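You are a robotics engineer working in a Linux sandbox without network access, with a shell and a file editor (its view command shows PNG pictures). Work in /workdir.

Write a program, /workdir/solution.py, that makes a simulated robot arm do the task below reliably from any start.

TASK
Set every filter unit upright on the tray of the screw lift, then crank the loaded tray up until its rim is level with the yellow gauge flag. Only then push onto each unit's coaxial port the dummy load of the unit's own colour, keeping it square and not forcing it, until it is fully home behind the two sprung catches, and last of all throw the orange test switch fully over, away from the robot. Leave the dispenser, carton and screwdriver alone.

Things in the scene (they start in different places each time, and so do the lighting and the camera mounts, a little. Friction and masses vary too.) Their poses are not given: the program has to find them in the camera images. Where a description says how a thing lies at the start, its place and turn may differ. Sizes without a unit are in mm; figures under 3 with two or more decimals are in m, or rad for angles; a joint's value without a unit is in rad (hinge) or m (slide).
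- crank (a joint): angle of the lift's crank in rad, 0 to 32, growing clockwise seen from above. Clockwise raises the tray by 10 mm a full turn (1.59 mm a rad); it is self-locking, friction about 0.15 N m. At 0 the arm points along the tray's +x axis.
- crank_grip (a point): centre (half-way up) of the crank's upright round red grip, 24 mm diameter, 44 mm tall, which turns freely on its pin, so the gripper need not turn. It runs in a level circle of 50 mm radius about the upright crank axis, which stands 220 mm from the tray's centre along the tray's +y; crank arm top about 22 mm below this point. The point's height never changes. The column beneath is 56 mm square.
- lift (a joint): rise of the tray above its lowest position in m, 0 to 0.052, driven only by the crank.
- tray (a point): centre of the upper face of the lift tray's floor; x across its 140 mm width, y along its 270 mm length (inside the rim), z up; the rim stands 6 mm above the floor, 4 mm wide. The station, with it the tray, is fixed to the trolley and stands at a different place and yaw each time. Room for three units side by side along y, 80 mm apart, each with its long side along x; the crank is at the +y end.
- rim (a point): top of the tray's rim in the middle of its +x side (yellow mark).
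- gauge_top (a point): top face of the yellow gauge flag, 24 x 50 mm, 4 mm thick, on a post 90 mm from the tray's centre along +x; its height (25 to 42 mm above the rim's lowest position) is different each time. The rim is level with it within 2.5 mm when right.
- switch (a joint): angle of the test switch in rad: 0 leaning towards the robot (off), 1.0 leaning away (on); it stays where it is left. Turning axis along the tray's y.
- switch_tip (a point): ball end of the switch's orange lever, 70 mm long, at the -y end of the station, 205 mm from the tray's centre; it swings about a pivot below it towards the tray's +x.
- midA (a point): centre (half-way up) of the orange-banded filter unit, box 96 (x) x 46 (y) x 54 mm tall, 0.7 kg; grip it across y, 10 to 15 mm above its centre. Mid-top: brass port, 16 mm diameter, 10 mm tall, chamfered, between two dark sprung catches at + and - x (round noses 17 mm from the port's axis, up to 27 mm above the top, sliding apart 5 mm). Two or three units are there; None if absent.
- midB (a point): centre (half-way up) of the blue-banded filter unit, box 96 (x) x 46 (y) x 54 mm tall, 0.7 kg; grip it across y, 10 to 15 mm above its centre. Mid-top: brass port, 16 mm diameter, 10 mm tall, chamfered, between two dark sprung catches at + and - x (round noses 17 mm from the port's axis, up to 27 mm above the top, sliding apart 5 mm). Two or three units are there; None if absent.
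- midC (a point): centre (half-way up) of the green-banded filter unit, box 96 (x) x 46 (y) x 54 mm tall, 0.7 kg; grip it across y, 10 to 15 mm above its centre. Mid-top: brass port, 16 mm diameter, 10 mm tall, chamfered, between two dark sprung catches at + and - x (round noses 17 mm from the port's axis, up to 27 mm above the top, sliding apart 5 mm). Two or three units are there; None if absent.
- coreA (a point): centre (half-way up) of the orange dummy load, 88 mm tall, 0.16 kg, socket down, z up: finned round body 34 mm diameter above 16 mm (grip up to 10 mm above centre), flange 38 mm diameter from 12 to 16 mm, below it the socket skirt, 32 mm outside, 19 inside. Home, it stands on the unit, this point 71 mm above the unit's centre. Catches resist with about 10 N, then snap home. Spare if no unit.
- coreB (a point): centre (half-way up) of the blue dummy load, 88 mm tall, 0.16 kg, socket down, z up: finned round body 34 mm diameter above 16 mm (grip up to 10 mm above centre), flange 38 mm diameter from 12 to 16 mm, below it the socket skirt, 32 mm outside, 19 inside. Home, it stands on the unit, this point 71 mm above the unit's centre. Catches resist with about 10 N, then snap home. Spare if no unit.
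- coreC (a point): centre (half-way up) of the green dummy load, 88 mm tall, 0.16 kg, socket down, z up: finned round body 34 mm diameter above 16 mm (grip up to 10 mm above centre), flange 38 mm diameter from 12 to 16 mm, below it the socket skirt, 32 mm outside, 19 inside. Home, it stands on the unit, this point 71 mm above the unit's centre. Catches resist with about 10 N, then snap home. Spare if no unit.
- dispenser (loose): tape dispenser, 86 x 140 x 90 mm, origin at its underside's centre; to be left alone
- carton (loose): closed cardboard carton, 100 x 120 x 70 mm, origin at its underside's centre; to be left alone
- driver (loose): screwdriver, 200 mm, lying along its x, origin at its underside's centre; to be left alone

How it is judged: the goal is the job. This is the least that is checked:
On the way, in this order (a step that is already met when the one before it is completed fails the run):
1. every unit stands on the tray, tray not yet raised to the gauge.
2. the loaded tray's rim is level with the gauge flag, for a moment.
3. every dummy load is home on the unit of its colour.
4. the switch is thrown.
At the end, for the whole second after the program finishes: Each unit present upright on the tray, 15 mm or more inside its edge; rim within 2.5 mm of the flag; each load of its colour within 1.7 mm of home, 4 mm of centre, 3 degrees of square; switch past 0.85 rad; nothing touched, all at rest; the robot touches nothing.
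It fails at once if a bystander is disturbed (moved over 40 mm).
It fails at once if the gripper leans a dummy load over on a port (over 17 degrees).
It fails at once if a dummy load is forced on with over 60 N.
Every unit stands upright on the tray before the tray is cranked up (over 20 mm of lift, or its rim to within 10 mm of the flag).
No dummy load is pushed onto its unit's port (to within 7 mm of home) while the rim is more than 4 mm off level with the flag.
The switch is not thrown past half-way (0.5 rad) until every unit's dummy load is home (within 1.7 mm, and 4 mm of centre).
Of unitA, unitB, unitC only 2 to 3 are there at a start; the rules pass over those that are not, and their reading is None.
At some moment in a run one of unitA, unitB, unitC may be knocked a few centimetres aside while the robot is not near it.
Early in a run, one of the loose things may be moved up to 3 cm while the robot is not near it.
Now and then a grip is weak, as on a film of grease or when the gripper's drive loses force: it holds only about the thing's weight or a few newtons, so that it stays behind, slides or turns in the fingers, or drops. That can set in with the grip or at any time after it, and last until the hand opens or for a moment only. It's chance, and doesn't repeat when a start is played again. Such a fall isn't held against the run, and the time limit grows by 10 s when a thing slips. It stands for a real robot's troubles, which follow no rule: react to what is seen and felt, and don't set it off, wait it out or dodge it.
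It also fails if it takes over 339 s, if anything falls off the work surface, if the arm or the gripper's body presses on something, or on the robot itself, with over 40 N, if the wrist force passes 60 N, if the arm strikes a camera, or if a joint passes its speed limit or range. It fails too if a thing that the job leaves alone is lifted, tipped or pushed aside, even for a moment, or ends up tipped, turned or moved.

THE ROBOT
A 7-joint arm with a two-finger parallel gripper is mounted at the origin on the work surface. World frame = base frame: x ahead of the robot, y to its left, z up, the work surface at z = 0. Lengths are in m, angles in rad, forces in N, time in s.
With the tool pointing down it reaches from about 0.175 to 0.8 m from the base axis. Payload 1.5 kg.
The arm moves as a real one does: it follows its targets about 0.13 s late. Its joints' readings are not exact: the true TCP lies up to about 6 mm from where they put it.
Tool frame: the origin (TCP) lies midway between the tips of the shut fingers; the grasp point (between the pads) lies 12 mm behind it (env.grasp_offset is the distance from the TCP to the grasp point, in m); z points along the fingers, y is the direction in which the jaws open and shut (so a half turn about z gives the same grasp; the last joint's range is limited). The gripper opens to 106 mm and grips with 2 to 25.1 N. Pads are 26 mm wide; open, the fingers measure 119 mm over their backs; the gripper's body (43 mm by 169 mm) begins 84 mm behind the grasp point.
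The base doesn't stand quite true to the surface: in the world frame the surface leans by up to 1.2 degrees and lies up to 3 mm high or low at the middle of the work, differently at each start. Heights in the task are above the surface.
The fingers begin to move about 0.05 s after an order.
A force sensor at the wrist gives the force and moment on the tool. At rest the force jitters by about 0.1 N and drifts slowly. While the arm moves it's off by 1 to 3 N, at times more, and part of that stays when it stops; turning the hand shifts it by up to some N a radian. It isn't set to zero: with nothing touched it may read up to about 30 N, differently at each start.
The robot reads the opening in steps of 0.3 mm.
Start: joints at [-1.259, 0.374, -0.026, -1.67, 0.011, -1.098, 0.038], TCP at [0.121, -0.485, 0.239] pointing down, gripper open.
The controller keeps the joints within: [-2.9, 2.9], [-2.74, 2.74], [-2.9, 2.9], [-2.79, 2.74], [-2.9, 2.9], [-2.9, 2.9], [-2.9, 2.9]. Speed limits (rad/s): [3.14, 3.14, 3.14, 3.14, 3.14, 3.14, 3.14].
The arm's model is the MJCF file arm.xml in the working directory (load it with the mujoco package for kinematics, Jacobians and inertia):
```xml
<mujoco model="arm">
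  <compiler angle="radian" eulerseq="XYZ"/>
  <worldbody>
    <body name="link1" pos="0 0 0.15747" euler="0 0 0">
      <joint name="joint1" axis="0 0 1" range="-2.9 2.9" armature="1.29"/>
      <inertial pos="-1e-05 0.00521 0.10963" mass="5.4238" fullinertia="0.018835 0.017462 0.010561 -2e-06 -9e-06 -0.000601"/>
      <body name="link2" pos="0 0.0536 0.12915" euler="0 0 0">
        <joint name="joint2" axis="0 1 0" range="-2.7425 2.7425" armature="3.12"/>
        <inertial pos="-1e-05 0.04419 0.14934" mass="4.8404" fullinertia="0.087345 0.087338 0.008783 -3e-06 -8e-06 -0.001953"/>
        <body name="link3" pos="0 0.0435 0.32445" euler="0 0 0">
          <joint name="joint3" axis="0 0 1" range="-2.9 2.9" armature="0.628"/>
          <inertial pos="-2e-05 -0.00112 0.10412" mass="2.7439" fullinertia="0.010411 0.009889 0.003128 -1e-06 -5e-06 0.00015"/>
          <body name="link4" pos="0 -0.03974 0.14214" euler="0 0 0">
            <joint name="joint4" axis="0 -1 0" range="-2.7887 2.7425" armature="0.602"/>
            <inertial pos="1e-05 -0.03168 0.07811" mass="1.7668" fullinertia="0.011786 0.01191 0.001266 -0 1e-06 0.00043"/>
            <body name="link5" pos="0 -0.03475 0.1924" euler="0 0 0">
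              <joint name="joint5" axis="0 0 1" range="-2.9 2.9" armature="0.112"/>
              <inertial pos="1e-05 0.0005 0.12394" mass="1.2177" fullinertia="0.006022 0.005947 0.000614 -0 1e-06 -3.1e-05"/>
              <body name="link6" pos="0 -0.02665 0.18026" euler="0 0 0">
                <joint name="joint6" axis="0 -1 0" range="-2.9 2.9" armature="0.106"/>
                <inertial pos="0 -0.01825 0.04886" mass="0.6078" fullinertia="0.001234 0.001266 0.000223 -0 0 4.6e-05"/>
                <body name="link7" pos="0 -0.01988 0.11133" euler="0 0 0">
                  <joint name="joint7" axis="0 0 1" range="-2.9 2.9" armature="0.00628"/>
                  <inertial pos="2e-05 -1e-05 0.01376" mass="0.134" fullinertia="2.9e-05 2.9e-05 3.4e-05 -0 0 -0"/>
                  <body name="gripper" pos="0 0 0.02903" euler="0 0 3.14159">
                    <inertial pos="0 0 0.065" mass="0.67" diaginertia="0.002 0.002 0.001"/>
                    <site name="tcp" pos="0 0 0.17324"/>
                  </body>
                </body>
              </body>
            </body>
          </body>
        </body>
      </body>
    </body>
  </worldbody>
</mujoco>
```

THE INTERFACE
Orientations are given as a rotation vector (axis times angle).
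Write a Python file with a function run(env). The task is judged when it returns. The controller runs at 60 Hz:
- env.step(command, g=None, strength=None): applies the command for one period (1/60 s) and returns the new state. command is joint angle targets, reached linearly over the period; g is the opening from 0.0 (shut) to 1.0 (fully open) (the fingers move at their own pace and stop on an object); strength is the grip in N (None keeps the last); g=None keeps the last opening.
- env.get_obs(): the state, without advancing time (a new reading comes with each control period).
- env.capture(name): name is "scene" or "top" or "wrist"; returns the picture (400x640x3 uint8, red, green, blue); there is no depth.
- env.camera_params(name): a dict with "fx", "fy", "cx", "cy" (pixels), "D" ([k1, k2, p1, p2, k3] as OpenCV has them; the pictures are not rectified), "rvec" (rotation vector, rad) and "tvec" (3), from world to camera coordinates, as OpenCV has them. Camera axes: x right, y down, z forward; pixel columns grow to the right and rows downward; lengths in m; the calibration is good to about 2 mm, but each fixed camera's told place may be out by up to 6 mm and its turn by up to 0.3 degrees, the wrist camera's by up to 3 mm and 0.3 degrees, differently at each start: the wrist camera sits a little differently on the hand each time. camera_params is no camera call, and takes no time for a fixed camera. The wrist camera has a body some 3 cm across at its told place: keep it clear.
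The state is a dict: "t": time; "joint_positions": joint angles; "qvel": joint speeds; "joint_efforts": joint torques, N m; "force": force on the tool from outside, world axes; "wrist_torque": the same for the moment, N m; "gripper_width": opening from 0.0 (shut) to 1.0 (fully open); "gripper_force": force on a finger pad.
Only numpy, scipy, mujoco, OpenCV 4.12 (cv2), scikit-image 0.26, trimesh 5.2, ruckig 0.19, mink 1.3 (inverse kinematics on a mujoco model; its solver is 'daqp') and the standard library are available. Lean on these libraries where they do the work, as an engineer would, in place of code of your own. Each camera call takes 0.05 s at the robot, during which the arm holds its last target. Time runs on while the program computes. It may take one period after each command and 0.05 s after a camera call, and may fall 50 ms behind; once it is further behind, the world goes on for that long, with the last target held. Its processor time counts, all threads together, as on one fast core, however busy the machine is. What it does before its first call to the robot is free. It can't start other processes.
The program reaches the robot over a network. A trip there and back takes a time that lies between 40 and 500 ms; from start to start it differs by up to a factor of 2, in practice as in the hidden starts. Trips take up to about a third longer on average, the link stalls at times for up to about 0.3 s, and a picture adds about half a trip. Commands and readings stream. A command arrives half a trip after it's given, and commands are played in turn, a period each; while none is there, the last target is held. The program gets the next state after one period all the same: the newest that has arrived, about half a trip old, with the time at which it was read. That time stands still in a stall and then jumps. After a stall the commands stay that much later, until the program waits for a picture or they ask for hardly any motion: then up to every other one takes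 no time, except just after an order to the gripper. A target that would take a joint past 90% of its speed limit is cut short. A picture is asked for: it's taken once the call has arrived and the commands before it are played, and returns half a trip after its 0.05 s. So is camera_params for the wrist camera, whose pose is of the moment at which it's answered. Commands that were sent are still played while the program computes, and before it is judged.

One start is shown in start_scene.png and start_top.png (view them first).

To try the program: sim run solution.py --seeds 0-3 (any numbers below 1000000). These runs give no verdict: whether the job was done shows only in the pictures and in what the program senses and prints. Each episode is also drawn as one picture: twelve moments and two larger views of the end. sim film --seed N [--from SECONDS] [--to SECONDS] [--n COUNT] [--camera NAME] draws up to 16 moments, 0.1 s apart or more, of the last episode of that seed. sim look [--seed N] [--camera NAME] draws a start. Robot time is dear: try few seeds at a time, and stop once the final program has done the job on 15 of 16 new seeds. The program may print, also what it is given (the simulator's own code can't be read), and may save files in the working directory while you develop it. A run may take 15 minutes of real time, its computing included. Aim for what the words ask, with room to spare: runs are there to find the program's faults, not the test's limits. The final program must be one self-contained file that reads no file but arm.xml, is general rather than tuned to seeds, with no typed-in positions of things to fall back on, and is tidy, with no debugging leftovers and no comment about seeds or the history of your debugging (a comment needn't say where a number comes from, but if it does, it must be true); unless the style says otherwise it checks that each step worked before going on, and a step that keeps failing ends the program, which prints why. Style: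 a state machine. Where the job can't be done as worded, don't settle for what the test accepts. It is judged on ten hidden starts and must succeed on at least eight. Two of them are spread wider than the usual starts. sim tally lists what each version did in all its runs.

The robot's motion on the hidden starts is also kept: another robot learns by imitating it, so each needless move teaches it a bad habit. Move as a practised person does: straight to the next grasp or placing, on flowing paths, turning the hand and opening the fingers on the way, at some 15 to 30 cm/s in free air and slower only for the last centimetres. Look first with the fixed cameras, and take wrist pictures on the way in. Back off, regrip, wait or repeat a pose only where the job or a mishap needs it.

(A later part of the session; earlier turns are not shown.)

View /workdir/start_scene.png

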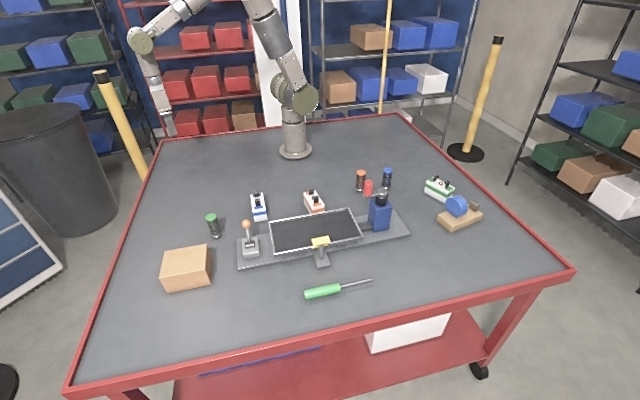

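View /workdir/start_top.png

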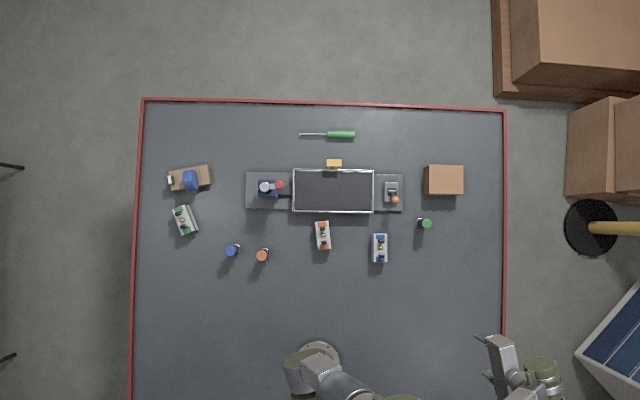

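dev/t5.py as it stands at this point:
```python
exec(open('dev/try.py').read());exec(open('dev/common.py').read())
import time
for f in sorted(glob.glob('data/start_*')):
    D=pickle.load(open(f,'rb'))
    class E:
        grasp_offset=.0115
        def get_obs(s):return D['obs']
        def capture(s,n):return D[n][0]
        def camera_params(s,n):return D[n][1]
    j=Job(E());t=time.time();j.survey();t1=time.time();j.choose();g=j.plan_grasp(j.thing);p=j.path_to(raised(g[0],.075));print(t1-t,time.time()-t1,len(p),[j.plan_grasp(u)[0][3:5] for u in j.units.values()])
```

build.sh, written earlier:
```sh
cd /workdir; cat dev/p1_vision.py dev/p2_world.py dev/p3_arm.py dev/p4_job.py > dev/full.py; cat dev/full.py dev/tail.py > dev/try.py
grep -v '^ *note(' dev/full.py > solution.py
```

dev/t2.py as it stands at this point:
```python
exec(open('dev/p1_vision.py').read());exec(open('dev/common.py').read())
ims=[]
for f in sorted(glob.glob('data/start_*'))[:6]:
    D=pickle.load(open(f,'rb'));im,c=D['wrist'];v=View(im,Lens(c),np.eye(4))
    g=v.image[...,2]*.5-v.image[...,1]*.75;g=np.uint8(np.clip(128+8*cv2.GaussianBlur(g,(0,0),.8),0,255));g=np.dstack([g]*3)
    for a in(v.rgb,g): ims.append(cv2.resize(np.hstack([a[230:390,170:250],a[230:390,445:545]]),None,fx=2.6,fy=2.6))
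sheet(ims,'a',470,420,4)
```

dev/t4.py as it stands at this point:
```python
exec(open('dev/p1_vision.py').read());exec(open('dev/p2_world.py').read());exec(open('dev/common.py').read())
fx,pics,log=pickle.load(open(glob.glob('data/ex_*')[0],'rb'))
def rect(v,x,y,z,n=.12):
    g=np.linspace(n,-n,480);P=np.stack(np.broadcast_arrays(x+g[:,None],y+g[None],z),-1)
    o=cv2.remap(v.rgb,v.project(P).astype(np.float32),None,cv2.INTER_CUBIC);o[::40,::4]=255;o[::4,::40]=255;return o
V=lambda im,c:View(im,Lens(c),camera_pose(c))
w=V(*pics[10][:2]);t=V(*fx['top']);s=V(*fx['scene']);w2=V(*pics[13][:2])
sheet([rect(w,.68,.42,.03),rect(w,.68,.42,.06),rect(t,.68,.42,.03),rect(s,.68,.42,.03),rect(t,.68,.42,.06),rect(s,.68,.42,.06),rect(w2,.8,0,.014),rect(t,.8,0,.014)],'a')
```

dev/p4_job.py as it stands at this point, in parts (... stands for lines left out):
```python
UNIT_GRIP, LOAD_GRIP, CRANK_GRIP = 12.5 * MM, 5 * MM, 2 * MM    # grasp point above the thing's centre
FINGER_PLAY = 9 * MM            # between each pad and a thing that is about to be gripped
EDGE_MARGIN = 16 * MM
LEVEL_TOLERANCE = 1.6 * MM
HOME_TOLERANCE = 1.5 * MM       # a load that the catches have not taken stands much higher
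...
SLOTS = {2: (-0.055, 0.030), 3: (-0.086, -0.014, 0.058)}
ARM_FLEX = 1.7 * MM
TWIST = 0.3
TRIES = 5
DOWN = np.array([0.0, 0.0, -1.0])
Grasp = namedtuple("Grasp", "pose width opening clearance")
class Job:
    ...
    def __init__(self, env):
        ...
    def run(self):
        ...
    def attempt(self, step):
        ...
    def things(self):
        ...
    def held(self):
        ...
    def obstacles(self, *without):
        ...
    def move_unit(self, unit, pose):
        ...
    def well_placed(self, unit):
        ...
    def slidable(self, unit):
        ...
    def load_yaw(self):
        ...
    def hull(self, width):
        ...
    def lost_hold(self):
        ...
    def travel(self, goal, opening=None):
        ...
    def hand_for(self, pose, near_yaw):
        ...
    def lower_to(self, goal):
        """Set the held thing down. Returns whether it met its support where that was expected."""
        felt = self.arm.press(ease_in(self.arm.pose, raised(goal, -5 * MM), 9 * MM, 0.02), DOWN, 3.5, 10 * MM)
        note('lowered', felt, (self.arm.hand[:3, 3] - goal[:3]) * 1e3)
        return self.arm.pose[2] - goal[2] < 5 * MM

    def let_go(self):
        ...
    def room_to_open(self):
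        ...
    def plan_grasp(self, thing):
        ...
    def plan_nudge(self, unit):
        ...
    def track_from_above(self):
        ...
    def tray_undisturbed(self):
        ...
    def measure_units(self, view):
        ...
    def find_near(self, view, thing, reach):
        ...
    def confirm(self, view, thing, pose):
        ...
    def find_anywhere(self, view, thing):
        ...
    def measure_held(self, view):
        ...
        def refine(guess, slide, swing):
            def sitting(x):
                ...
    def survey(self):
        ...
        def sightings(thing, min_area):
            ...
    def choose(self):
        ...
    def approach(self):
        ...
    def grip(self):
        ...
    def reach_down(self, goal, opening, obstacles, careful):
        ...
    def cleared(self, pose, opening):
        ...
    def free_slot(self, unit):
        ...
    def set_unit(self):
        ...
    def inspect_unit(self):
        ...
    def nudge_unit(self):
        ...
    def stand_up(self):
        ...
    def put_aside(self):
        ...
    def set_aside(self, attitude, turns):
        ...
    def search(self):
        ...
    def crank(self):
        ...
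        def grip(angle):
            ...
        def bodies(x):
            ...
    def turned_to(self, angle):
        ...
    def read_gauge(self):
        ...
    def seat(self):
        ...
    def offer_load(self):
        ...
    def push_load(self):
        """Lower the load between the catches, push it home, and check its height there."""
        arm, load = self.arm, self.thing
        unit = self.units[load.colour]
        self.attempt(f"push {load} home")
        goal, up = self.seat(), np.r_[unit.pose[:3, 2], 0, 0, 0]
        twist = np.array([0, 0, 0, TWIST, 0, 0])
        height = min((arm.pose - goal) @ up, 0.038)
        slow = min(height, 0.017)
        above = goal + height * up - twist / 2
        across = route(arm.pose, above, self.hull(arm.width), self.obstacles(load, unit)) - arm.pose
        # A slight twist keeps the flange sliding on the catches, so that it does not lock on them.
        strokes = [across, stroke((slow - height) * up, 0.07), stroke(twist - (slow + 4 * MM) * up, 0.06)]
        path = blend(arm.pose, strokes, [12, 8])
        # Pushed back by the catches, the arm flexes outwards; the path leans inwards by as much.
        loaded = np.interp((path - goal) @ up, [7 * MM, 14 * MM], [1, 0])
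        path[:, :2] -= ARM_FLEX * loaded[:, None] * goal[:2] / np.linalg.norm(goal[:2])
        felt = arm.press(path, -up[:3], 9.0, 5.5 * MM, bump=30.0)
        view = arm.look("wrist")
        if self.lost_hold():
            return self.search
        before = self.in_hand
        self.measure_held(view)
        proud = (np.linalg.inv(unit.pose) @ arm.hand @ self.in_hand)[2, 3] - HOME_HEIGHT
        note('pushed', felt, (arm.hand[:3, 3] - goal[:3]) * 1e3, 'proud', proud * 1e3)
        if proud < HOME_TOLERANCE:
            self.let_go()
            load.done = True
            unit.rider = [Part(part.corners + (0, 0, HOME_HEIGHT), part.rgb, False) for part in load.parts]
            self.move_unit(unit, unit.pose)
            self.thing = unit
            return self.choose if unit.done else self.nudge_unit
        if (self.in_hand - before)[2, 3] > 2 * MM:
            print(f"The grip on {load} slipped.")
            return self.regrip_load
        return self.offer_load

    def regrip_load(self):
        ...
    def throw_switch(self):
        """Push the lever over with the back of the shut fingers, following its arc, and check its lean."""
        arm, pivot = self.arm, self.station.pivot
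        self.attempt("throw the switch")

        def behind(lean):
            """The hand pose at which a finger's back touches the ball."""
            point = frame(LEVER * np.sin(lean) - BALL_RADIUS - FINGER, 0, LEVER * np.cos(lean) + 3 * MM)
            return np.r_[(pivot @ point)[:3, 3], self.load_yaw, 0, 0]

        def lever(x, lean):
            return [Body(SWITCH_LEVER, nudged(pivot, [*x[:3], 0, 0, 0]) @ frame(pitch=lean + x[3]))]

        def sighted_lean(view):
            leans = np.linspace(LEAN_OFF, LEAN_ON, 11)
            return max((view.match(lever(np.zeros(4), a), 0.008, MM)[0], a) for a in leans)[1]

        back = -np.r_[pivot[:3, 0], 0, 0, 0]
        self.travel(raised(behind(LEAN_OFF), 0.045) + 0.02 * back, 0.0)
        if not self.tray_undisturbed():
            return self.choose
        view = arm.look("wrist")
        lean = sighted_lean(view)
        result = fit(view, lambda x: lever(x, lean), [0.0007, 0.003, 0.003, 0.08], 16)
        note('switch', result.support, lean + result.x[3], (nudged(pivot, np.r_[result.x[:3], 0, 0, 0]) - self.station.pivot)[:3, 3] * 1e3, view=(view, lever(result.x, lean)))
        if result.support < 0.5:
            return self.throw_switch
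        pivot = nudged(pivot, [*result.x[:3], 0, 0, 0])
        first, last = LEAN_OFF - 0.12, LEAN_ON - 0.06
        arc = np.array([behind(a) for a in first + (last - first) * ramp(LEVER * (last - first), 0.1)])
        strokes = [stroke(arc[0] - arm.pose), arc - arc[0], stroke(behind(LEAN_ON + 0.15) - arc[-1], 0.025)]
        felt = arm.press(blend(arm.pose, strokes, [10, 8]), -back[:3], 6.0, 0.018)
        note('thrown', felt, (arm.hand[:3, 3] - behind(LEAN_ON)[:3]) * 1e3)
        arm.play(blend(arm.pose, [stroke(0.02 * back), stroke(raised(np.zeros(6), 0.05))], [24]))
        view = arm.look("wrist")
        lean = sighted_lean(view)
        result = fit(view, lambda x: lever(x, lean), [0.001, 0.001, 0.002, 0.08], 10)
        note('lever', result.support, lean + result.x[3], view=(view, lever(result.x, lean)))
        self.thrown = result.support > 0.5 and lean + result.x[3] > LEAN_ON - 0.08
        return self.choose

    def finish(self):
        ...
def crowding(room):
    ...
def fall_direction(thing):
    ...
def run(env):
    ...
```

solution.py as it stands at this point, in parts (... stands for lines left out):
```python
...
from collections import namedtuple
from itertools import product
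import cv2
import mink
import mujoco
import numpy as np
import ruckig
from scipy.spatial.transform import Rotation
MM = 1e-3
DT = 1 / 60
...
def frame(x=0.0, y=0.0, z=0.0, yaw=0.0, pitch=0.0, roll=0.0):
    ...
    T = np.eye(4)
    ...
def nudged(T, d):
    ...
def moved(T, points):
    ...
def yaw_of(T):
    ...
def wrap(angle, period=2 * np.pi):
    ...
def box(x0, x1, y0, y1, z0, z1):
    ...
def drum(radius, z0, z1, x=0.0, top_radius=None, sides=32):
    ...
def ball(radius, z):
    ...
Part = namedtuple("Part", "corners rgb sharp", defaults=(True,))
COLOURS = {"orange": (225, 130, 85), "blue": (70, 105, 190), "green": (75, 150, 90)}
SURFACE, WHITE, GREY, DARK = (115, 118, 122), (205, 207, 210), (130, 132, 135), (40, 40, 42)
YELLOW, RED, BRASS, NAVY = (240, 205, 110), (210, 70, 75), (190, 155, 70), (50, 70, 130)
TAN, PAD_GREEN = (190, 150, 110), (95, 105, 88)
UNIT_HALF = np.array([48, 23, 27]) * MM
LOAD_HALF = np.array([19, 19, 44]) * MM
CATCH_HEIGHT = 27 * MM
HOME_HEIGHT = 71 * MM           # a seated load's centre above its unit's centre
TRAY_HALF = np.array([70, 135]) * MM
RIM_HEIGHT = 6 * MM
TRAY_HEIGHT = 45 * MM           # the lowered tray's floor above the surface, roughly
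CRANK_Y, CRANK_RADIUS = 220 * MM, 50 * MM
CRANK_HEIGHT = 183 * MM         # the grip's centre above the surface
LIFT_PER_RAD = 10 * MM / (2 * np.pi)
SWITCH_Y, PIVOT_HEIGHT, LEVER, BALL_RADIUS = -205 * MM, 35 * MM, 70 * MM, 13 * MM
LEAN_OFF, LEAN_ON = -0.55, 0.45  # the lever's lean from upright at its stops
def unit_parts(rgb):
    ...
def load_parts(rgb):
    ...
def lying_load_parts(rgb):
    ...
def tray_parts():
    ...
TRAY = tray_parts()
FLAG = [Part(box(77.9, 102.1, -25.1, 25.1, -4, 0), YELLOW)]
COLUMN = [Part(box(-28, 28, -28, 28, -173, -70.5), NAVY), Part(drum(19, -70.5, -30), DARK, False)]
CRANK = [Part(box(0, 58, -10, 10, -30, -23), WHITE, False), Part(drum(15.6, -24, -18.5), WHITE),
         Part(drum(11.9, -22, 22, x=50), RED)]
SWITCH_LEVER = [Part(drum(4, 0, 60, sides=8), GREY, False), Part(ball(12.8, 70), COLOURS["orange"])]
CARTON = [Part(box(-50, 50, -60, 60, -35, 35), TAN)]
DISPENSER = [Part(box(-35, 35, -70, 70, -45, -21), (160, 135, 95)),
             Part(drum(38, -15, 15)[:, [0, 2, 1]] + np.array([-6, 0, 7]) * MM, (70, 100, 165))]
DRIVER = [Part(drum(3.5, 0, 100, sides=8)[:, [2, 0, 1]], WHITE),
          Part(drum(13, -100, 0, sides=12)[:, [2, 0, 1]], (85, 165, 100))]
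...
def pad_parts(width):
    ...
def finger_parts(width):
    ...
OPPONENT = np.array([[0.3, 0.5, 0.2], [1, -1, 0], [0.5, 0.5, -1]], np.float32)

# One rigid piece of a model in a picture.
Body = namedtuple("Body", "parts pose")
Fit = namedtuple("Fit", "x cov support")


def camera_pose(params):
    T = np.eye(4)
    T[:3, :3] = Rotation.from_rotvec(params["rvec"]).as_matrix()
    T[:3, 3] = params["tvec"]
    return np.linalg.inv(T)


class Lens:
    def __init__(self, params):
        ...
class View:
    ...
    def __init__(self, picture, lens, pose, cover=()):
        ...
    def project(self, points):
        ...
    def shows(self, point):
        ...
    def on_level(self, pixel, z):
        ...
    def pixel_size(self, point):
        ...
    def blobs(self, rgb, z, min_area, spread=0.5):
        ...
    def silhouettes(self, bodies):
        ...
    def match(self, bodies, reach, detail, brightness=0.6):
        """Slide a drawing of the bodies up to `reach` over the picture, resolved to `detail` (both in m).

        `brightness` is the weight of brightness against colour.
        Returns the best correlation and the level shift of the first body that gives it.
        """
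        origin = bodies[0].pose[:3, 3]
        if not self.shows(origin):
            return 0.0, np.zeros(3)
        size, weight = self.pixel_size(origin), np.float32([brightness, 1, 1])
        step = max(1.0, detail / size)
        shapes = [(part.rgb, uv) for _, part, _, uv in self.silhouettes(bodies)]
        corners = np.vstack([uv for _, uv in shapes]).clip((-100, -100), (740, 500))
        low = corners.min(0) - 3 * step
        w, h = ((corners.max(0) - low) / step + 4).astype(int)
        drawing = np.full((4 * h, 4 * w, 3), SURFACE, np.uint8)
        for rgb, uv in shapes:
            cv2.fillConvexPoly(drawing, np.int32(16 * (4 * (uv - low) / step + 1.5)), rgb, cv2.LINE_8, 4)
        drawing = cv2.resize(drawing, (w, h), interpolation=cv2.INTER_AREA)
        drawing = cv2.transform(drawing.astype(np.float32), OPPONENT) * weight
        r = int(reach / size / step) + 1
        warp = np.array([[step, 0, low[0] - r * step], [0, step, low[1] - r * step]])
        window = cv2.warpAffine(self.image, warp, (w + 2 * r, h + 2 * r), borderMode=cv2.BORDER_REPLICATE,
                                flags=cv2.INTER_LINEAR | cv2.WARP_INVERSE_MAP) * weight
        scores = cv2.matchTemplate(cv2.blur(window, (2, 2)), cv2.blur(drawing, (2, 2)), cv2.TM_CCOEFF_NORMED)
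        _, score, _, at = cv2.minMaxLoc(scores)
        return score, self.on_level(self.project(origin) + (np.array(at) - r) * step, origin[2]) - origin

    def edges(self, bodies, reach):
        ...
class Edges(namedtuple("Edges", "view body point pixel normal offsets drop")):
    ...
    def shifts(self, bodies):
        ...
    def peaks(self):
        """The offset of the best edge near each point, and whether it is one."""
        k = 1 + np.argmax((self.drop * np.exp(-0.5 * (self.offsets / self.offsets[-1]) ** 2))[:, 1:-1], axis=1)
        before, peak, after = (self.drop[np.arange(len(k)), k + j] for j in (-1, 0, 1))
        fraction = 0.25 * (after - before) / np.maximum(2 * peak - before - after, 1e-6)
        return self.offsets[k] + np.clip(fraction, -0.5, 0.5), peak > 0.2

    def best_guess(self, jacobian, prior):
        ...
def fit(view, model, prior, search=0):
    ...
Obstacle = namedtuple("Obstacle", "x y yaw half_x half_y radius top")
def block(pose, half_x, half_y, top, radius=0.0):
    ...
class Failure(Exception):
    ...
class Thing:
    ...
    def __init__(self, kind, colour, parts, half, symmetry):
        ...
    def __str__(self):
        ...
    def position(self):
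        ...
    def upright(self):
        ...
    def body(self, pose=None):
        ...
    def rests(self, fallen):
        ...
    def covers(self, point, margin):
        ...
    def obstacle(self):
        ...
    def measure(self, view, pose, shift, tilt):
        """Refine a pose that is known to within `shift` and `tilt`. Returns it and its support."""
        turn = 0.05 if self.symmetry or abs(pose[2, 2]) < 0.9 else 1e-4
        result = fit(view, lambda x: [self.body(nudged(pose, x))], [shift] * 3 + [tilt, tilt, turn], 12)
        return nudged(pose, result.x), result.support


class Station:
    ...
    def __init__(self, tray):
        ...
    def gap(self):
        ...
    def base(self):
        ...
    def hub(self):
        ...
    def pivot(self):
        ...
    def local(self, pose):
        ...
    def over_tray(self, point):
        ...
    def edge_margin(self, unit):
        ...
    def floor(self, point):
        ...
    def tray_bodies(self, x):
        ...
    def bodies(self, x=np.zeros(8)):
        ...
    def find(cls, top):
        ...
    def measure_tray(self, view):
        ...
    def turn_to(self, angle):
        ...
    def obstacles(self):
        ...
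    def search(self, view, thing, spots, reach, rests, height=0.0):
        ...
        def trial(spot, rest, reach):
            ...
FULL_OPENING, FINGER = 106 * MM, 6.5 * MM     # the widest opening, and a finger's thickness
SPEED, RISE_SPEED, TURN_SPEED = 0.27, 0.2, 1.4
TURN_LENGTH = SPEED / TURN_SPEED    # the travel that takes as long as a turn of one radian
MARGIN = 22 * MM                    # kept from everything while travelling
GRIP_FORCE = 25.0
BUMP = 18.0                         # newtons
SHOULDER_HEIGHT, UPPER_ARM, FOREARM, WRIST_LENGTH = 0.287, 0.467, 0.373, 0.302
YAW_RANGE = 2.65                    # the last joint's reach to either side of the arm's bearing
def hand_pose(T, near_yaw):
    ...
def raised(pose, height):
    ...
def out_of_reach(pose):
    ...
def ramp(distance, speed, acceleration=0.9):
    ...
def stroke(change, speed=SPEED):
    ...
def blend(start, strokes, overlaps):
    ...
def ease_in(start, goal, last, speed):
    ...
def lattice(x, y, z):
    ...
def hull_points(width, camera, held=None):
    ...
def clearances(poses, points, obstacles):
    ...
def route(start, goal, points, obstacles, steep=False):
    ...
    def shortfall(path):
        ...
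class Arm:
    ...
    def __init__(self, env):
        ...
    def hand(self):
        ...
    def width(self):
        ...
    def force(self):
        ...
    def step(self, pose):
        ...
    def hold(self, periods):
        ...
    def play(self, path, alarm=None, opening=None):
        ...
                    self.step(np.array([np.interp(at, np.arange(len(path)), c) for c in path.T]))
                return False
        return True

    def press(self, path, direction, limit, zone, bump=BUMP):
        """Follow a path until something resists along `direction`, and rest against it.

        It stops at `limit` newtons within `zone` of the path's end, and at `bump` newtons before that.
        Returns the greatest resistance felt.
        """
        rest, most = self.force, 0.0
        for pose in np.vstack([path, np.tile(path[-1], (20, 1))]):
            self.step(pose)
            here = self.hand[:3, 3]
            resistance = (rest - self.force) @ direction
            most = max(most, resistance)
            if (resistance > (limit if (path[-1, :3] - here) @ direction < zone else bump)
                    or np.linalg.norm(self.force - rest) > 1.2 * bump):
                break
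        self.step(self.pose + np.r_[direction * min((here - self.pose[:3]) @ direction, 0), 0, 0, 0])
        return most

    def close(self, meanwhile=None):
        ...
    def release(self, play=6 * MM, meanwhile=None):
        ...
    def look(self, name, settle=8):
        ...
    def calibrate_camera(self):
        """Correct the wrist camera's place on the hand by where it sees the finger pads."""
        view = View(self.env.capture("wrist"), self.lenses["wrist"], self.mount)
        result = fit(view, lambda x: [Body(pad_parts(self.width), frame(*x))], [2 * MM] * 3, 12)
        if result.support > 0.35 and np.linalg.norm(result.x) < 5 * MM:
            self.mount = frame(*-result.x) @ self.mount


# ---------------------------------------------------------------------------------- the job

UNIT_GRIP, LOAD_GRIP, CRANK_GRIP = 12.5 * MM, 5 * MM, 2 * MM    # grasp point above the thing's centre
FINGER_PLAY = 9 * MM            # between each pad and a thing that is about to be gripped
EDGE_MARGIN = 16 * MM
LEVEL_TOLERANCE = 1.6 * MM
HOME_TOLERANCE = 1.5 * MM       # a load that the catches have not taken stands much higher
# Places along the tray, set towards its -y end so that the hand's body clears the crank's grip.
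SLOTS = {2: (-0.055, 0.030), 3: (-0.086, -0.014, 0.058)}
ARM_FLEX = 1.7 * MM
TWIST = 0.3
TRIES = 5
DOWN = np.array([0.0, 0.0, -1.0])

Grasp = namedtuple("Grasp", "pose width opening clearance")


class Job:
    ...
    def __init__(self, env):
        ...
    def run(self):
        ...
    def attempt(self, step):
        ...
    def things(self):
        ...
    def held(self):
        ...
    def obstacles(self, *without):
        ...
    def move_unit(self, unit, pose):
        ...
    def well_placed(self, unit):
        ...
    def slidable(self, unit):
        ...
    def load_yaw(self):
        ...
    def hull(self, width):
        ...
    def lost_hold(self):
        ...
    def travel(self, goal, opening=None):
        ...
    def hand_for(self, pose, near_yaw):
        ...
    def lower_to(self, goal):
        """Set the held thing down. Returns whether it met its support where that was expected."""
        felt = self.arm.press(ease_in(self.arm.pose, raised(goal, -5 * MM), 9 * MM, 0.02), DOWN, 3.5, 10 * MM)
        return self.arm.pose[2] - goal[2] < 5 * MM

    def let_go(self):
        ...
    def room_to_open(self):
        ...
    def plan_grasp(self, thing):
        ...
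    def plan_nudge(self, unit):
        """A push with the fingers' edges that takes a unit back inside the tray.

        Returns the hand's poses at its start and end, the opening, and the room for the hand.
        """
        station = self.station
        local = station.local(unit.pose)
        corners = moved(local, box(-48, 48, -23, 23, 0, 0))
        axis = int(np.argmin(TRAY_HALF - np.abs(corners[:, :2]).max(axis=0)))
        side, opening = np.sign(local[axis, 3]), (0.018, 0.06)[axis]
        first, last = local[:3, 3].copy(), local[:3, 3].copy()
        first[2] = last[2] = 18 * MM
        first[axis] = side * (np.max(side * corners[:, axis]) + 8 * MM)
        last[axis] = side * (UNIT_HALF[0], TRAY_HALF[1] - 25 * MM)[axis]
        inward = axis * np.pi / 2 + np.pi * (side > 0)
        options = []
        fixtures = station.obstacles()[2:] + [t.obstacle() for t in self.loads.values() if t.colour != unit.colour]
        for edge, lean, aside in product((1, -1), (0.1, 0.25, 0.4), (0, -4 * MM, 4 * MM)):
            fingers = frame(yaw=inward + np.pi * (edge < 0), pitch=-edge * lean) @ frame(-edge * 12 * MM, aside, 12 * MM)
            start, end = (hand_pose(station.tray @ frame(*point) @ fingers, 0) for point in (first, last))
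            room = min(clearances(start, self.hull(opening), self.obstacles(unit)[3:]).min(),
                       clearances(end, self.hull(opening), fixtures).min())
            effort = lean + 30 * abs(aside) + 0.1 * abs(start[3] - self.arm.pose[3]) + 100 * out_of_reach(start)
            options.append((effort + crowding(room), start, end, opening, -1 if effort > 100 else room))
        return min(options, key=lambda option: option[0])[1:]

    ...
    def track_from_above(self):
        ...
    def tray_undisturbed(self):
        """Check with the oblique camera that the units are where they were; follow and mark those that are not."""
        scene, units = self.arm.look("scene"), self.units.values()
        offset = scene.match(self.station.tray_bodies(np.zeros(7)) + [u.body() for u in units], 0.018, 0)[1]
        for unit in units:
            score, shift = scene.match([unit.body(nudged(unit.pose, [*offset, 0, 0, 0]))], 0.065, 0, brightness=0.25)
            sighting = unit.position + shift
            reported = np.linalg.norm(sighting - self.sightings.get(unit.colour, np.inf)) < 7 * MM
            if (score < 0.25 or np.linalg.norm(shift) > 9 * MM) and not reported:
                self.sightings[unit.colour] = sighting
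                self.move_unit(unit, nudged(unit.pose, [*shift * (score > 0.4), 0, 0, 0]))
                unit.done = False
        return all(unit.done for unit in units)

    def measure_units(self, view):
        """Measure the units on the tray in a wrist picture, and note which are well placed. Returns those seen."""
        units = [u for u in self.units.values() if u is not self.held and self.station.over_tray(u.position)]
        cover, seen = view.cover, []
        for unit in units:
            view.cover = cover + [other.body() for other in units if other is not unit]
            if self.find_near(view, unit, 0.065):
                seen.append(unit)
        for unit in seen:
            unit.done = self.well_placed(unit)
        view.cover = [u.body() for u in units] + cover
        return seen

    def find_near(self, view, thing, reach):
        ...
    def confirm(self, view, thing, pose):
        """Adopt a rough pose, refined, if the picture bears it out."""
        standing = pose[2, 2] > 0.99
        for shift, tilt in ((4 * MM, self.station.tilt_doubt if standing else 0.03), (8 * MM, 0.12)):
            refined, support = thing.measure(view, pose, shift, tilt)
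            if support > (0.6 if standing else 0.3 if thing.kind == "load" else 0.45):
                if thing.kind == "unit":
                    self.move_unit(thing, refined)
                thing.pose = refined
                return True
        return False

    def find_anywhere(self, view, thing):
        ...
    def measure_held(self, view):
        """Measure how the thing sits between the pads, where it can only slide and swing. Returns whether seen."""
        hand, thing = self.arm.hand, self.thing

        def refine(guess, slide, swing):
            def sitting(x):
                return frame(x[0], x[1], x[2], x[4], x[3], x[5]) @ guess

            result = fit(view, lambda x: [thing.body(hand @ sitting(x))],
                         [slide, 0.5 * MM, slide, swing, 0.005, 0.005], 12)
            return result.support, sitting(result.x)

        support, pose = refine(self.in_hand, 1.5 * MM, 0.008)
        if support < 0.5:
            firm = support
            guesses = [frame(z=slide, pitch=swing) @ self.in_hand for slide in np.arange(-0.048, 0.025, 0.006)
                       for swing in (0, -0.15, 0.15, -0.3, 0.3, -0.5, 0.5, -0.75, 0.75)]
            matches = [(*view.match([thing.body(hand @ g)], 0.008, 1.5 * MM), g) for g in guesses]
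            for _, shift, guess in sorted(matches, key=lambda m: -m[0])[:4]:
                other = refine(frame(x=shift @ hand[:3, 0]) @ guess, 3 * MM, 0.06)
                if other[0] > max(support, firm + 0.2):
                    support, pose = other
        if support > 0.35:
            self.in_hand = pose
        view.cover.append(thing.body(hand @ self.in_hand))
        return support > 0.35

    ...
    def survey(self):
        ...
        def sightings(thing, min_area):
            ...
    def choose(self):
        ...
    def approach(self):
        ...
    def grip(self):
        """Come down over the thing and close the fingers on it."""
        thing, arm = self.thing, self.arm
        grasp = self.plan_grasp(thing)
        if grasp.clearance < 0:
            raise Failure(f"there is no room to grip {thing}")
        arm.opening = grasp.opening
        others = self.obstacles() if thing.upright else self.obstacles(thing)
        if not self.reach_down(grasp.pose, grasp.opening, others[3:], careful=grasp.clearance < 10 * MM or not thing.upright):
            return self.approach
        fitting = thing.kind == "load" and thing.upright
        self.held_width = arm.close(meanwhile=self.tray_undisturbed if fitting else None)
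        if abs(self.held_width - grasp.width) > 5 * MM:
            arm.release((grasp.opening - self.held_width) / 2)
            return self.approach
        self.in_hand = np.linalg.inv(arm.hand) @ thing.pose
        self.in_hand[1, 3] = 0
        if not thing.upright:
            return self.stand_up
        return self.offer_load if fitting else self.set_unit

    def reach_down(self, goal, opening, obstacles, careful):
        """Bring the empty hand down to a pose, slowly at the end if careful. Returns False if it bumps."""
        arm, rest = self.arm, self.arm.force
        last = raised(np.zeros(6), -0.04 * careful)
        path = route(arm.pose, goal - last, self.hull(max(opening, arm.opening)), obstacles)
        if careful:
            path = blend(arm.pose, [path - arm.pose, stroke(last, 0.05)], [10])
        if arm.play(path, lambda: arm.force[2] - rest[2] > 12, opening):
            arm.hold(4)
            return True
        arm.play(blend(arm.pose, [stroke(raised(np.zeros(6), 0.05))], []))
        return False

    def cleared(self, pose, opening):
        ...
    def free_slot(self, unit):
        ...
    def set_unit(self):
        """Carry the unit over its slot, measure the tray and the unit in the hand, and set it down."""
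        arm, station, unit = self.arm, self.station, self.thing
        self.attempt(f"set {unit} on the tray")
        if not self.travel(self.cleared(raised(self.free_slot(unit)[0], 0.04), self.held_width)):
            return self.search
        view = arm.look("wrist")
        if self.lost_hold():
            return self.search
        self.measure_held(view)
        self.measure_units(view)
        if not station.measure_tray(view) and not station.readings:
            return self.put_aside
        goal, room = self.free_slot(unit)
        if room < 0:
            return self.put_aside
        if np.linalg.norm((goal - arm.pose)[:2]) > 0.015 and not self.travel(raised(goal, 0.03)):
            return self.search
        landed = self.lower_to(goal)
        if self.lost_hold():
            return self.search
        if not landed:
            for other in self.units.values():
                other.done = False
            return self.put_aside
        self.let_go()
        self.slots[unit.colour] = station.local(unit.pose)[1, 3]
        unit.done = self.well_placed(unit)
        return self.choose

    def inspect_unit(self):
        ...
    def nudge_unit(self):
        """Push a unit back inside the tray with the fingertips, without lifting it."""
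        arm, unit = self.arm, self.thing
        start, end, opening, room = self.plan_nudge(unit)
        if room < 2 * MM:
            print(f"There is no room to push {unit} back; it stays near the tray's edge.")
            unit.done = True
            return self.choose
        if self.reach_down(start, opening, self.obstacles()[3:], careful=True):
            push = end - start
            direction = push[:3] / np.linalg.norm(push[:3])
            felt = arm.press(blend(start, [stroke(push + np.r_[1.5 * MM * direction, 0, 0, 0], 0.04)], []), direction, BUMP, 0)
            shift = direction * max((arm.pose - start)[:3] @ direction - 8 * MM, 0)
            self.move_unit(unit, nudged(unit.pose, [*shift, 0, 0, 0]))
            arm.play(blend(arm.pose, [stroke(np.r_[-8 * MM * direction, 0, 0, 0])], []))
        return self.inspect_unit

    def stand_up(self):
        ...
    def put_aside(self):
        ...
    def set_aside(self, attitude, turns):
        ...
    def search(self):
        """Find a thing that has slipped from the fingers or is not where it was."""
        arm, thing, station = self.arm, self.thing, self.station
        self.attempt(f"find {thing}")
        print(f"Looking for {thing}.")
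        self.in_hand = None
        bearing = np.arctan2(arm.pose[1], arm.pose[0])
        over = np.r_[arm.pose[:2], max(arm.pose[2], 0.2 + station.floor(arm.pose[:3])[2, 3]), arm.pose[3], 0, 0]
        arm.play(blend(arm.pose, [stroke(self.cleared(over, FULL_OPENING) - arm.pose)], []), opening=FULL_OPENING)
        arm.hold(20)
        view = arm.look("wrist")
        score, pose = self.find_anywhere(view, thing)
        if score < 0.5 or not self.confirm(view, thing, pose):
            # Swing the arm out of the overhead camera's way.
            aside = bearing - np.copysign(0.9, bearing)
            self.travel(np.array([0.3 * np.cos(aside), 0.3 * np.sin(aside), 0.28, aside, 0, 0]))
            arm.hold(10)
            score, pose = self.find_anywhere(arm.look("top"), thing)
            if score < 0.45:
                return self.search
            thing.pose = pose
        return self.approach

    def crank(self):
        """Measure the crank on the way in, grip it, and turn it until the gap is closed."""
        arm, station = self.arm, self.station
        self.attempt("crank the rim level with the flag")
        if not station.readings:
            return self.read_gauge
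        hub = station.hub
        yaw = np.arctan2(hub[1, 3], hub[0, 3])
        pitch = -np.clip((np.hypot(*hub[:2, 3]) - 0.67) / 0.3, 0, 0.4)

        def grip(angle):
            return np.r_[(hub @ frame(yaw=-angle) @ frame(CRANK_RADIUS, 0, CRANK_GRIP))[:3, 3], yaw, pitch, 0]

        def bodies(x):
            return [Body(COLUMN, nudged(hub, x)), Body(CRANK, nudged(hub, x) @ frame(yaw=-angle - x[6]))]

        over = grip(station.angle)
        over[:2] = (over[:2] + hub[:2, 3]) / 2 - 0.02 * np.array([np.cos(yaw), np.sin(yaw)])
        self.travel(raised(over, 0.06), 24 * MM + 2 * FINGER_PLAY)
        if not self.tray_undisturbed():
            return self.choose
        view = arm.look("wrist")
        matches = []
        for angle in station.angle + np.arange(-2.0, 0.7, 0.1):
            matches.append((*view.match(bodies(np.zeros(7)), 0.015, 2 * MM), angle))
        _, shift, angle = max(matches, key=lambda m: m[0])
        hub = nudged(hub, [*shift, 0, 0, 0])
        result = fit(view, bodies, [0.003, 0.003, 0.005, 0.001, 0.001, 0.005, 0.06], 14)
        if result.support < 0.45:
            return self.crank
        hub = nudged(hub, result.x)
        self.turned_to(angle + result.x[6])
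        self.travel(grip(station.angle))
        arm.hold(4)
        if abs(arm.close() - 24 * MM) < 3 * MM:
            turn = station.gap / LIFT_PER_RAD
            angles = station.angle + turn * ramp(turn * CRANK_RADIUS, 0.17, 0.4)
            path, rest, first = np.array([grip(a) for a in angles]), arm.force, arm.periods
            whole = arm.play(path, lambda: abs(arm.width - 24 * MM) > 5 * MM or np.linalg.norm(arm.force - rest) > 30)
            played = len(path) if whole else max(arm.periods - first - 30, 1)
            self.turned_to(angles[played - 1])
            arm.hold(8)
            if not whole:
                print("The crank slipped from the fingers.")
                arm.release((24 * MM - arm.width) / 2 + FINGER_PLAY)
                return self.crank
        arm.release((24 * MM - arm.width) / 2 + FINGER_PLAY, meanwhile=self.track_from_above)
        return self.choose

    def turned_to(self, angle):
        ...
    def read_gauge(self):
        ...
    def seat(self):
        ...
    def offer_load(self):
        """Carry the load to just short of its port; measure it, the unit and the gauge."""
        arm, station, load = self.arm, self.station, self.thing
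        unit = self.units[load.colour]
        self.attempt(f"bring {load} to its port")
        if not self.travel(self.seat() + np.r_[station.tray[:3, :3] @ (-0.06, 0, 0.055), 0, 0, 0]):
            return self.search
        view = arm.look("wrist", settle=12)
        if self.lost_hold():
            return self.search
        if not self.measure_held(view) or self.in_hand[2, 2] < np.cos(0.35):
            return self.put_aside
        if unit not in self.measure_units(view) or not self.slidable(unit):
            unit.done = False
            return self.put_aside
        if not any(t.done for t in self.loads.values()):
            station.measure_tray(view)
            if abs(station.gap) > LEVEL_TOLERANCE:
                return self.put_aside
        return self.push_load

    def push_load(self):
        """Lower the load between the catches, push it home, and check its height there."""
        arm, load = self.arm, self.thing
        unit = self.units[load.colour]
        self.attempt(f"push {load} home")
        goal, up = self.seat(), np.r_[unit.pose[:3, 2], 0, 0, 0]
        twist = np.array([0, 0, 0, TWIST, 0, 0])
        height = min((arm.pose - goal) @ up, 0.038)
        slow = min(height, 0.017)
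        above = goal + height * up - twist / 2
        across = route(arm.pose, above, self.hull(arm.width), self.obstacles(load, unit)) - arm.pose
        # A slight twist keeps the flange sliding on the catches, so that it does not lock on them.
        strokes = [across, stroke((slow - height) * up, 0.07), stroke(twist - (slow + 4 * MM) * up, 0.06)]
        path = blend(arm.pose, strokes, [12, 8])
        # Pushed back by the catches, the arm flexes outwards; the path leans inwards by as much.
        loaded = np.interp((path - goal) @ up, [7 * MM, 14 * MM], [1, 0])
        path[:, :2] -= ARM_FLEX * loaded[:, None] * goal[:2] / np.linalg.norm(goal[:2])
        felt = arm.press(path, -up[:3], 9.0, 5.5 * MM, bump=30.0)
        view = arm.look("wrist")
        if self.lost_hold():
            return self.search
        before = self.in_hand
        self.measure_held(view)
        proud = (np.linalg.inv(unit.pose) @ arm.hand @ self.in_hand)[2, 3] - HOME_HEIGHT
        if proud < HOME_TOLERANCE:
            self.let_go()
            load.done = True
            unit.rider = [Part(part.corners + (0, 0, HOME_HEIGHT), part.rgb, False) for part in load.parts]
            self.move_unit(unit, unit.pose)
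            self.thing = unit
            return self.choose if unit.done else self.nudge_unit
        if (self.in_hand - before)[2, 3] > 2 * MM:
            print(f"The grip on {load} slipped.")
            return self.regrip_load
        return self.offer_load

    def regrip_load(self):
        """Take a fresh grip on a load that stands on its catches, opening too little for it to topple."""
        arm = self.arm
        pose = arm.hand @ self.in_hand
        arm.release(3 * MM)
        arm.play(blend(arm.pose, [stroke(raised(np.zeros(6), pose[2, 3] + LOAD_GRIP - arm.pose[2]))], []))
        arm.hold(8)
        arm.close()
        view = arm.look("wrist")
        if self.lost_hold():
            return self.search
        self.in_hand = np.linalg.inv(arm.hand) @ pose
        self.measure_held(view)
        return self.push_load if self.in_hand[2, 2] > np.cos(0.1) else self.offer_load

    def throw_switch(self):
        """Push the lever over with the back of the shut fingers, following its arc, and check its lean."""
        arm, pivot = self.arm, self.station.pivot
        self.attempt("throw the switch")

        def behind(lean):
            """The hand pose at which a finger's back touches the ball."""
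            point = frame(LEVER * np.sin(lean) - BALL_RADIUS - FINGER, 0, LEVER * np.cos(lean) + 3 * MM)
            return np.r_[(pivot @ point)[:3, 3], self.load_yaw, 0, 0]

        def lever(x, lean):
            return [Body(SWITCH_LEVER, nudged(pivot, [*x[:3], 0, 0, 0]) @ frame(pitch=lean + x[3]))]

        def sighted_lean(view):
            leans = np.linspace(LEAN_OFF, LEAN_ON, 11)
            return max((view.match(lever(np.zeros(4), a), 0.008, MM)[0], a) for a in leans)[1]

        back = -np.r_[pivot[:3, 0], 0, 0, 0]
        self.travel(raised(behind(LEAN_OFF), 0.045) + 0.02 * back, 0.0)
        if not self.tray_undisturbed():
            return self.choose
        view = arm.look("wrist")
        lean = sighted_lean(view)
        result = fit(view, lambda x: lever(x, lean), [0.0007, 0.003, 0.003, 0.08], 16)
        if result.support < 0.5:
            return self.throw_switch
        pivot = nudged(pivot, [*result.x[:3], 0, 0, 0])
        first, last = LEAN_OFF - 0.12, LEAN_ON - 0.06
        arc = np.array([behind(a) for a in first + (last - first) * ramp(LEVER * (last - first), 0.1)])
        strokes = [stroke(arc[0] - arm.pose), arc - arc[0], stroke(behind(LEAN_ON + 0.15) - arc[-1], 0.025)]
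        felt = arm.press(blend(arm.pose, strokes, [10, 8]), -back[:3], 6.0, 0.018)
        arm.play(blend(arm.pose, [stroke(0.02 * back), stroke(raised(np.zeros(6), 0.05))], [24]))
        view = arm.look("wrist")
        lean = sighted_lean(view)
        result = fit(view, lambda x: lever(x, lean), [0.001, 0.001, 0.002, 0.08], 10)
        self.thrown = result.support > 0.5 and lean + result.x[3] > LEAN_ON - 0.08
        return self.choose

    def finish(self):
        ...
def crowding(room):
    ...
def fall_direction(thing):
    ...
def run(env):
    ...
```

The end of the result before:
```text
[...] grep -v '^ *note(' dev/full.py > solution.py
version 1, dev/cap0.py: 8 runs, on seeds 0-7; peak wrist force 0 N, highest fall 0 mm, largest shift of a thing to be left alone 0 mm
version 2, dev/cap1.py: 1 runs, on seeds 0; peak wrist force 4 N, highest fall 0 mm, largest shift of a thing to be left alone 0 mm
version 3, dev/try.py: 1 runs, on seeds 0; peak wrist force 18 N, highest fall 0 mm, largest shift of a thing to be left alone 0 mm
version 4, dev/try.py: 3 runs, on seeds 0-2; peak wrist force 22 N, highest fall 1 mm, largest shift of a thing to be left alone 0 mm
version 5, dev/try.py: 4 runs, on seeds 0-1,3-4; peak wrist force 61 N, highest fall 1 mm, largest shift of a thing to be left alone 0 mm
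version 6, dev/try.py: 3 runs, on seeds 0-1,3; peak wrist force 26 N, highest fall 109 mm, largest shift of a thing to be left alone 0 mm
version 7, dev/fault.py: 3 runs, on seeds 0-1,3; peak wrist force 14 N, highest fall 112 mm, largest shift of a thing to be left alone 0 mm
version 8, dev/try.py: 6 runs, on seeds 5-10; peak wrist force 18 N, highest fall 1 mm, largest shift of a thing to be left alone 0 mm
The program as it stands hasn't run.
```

```bash
cd /workdir && cat > dev/e9.py <<'EOF'
exec(open('dev/ed.py').read())
sub('p1_vision.py',
 ("""        _, score, _, at = cv2.minMaxLoc(scores)
        return score, self.on_level(self.project(origin) + (np.array(at) - r) * step, origin[2]) - origin
""","""        _, score, _, (u, v) = cv2.minMaxLoc(scores)
        around = np.pad(scores, 1, "reflect")[v:v + 3, u:u + 3]
        at = np.array([u + summit(*around[1]), v + summit(*around[:, 1])])
        return score, self.on_level(self.project(origin) + (at - r) * step, origin[2]) - origin
"""),
 ("""        fraction = 0.25 * (after - before) / np.maximum(2 * peak - before - after, 1e-6)
        return self.offsets[k] + np.clip(fraction, -0.5, 0.5), peak > 0.2
""","""        return self.offsets[k] + 0.5 * summit(before, peak, after), peak > 0.2
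"""),
 ("""def camera_pose(params):""","""def summit(before, peak, after):
    \"\"\"Where the parabola through three samples peaks, in samples from the middle one.\"\"\"
    return np.clip(0.5 * (after - before) / np.maximum(2 * peak - before - after, 1e-6), -1, 1)


def camera_pose(params):"""))
sub('p2_world.py',
 ("""Refine a pose that is known to within `shift` and `tilt`.""","""Refine a pose that is known to within `shift` (x, y, z) and `tilt`."""),
 ("[shift] * 3 + [tilt, tilt, turn], 12)","[*shift, tilt, tilt, turn], 12)"))
sub('p3_arm.py',
 ("""        It stops at `limit` newtons within `zone` of the path's end, and at `bump` newtons before that.
        Returns the greatest resistance felt.
""","""        It stops at `limit` newtons within `zone` of the path's end, and at `bump` newtons before that.
"""),
 ("rest, most = self.force, 0.0","rest = self.force"),
 ("            most = max(most, resistance)\n",""),
 ("        return most\n","        note('press', resistance, (here - path[-1, :3]) @ -direction * 1e3)\n"),
 ("if result.support > 0.35 and np.linalg","if result.support > 0.3 and np.linalg"))
sub('p4_job.py',
 ("HOME_TOLERANCE = 1.5 * MM       # a load that the catches have not taken stands much higher",
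  "HOME_TOLERANCE = 3.5 * MM       # a load that the catches have not taken stands much higher"),
 ("ARM_FLEX = 1.7 * MM\nTWIST = 0.3\n","ARM_FLEX = 1.7 * MM             # how far the hand gives outwards under the catches' resistance\nTWIST = 0.3                     # the turn given to a load as it passes the catches\n"),
 ("felt = self.arm.press(ease_in","self.arm.press(ease_in"),
 ("note('lowered', felt, ","note('lowered', 0.0, "),
 ("felt = arm.press(blend(start, [stroke(push + np.r_[1.5 * MM * direction, 0, 0, 0], 0.04)], []), direction, BUMP, 0)\n            note('nudged', felt)",
  "path = start + stroke(push + np.r_[1.5 * MM * direction, 0, 0, 0], 0.04)\n            arm.press(path, direction, BUMP, 0)"),
 ("felt = arm.press(path, -up[:3], 9.0, 5.5 * MM, bump=30.0)","arm.press(path, -up[:3], 9.0, 6.5 * MM, bump=30.0)"),
 ("note('pushed', felt, ","note('pushed', "),
 ("felt = arm.press(blend(arm.pose, strokes, [10, 8])","arm.press(blend(arm.pose, strokes, [10, 8])"),
 ("        note('thrown', felt, (arm.hand[:3, 3] - behind(LEAN_ON)[:3]) * 1e3)\n",""),
 ("np.linalg.norm(shift) > 9 * MM) and not reported","np.linalg.norm(shift) > 11 * MM) and not reported"),
 ("""        for shift, tilt in ((4 * MM, self.station.tilt_doubt if standing else 0.03), (8 * MM, 0.12)):
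            refined, support = thing.measure(view, pose, shift, tilt)
""","""        height = 2 * MM if standing and self.station.over_tray(pose[:3, 3]) else 4 * MM
        for shift, tilt in (((4 * MM, 4 * MM, height), self.station.tilt_doubt if standing else 0.03),
                            ((8 * MM,) * 3, 0.12)):
            refined, support = thing.measure(view, pose, shift, tilt)
"""),
 ("if support > (0.6 if standing else","if support > (0.55 if standing else"),
 ("""        if support > 0.35:
            self.in_hand = pose
        view.cover.append(thing.body(hand @ self.in_hand))
        return support > 0.35
""","""        seen = support > 0.25
        if seen:
            self.in_hand = pose
        view.cover.append(thing.body(hand @ self.in_hand))
        return seen
"""),
 ("""        self.measure_held(view)
        self.measure_units(view)
        if not station.measure_tray""","""        self.measure_held(view)
        neighbours = self.measure_units(view)
        if not station.measure_tray"""),
 ("""        unit.done = self.well_placed(unit)
        note('placed'""","""        for placed in (unit, *neighbours):
            placed.done = self.well_placed(placed)
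        note('placed'"""),
 ("if result.support < 0.45:\n            return self.crank","if result.support < 0.4:\n            return self.crank"),
 ("""            fingers = frame(yaw=inward + np.pi * (edge < 0), pitch=-edge * lean) @ frame(-edge * 12 * MM, aside, 12 * MM)
""","""            attitude = frame(yaw=inward + np.pi * (edge < 0), pitch=-edge * lean)
            fingers = attitude @ frame(-edge * 12 * MM, aside, 12 * MM)
"""),
 ("""        if not self.reach_down(grasp.pose, grasp.opening, others[3:], careful=grasp.clearance < 10 * MM or not thing.upright):
""","""        careful = grasp.clearance < 10 * MM or not thing.upright
        if not self.reach_down(grasp.pose, grasp.opening, others[3:], careful):
"""),
 ("arm.play(blend(arm.pose, [stroke(raised(np.zeros(6), 0.05))], []))","arm.play(arm.pose + stroke(raised(np.zeros(6), 0.05)))"),
 ("arm.play(blend(arm.pose, [stroke(np.r_[-8 * MM * direction, 0, 0, 0])], []))","arm.play(arm.pose + stroke(np.r_[-8 * MM * direction, 0, 0, 0]))"),
 ("arm.play(blend(arm.pose, [stroke(self.cleared(over, FULL_OPENING) - arm.pose)], []), opening=FULL_OPENING)","arm.play(arm.pose + stroke(self.cleared(over, FULL_OPENING) - arm.pose), opening=FULL_OPENING)"),
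 ("arm.play(blend(arm.pose, [stroke(raised(np.zeros(6), pose[2, 3] + LOAD_GRIP - arm.pose[2]))], []))","arm.play(arm.pose + stroke(raised(np.zeros(6), pose[2, 3] + LOAD_GRIP - arm.pose[2])))"),
)
EOF
python dev/e9.py && sh dev/build.sh && cat > dev/lint.py <<'EOF'
import ast,re
s=open('solution.py').read();t=ast.parse(s)
print('note' , [l for l in s.splitlines() if 'note(' in l])
for i,l in enumerate(s.splitlines(),1):
    if len(l)>120: print('long',i,len(l))
loads={n.id for n in ast.walk(t) if isinstance(n,ast.Name) and isinstance(n.ctx,ast.Load)}|{n.attr for n in ast.walk(t) if isinstance(n,ast.Attribute) and isinstance(n.ctx,ast.Load)}
for n in ast.walk(t):
    if isinstance(n,ast.Name) and isinstance(n.ctx,ast.Store) and n.id not in loads and n.id!='_': print('unused',n.id,n.lineno)
    if isinstance(n,ast.Attribute) and isinstance(n.ctx,ast.Store) and n.attr not in loads: print('unused attr',n.attr,n.lineno)
    if isinstance(n,(ast.FunctionDef,ast.ClassDef)) and n.name not in loads and not n.name.startswith('__'): print('unused def',n.name)
    if isinstance(n,ast.FunctionDef):
        L={m.id for m in ast.walk(n) if isinstance(m,ast.Name) and isinstance(m.ctx,ast.Load)}
        for m in ast.walk(n):
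            if isinstance(m,ast.Name) and isinstance(m.ctx,ast.Store) and m.id not in L and m.id!='_': print('unused local',n.name,m.id)
        for a in n.args.args:
            if a.arg not in L and a.arg!='self': print('unused arg',n.name,a.arg)
EOF
python dev/lint.py; python dev/t5.py 2>&1 | tail -20; cat dev/replay.py
```

```text
note []
unused attr target_position 604
unused attr max_velocity 605
unused attr max_acceleration 605
unused attr max_jerk 605
  0.0 pads [-1.43 -0.42  0.64] 0.664
Traceback (most recent call last):
  File "/workdir/dev/t5.py", line 10, in <module>
    j=Job(E());t=time.time();j.survey();t1=time.time();j.choose();g=j.plan_grasp(j.thing);p=j.path_to(raised(g[0],.075));print(t1-t,time.time()-t1,len(p),[j.plan_grasp(u)[0][3:5] for u in j.units.values()])
                                                                                            ^^^^^^^^^
AttributeError: 'Job' object has no attribute 'path_to'
import sys
exec(open('dev/try.py').read());exec(open('dev/common.py').read())
LOG=pickle.load(open('data/run_%s.pkl'%sys.argv[1],'rb'))
class End(BaseException):pass
class R:
    replay=1;grasp_offset=.0115;i=0;last=None
    def nx(s,n,*a):
        if n in('step',) and s.i<len(LOG) and LOG[s.i][0]!='step': return s.last
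        while s.i<len(LOG) and not(LOG[s.i][0]==n and (n in('step','get_obs') or LOG[s.i][1]==a)): s.i+=1
        if s.i>=len(LOG): raise End
        r=LOG[s.i][2];s.i+=1
        if n in('step','get_obs'): s.last=r
        return r
    def step(s,*a): return s.nx('step')
    def get_obs(s): return s.nx('get_obs')
    def capture(s,n): return s.nx('capture',n)
    def camera_params(s,n): return s.nx('camera_params',n)
try: run(R())
except End: print('end of log')
ims=[];lo,hi=(float(sys.argv[2]),float(sys.argv[3])) if len(sys.argv)>2 else (0,999)
for t,n,v,c,b in _V:
    if lo<=t<=hi:
        v.cover=c;o=overlay(v,b,None,40);cv2.putText(o,'%.1f %s'%(t,n),(2,14),0,.5,(255,255,0),1);ims.append(o)
sheet(ims,'r',400,400,5)
```

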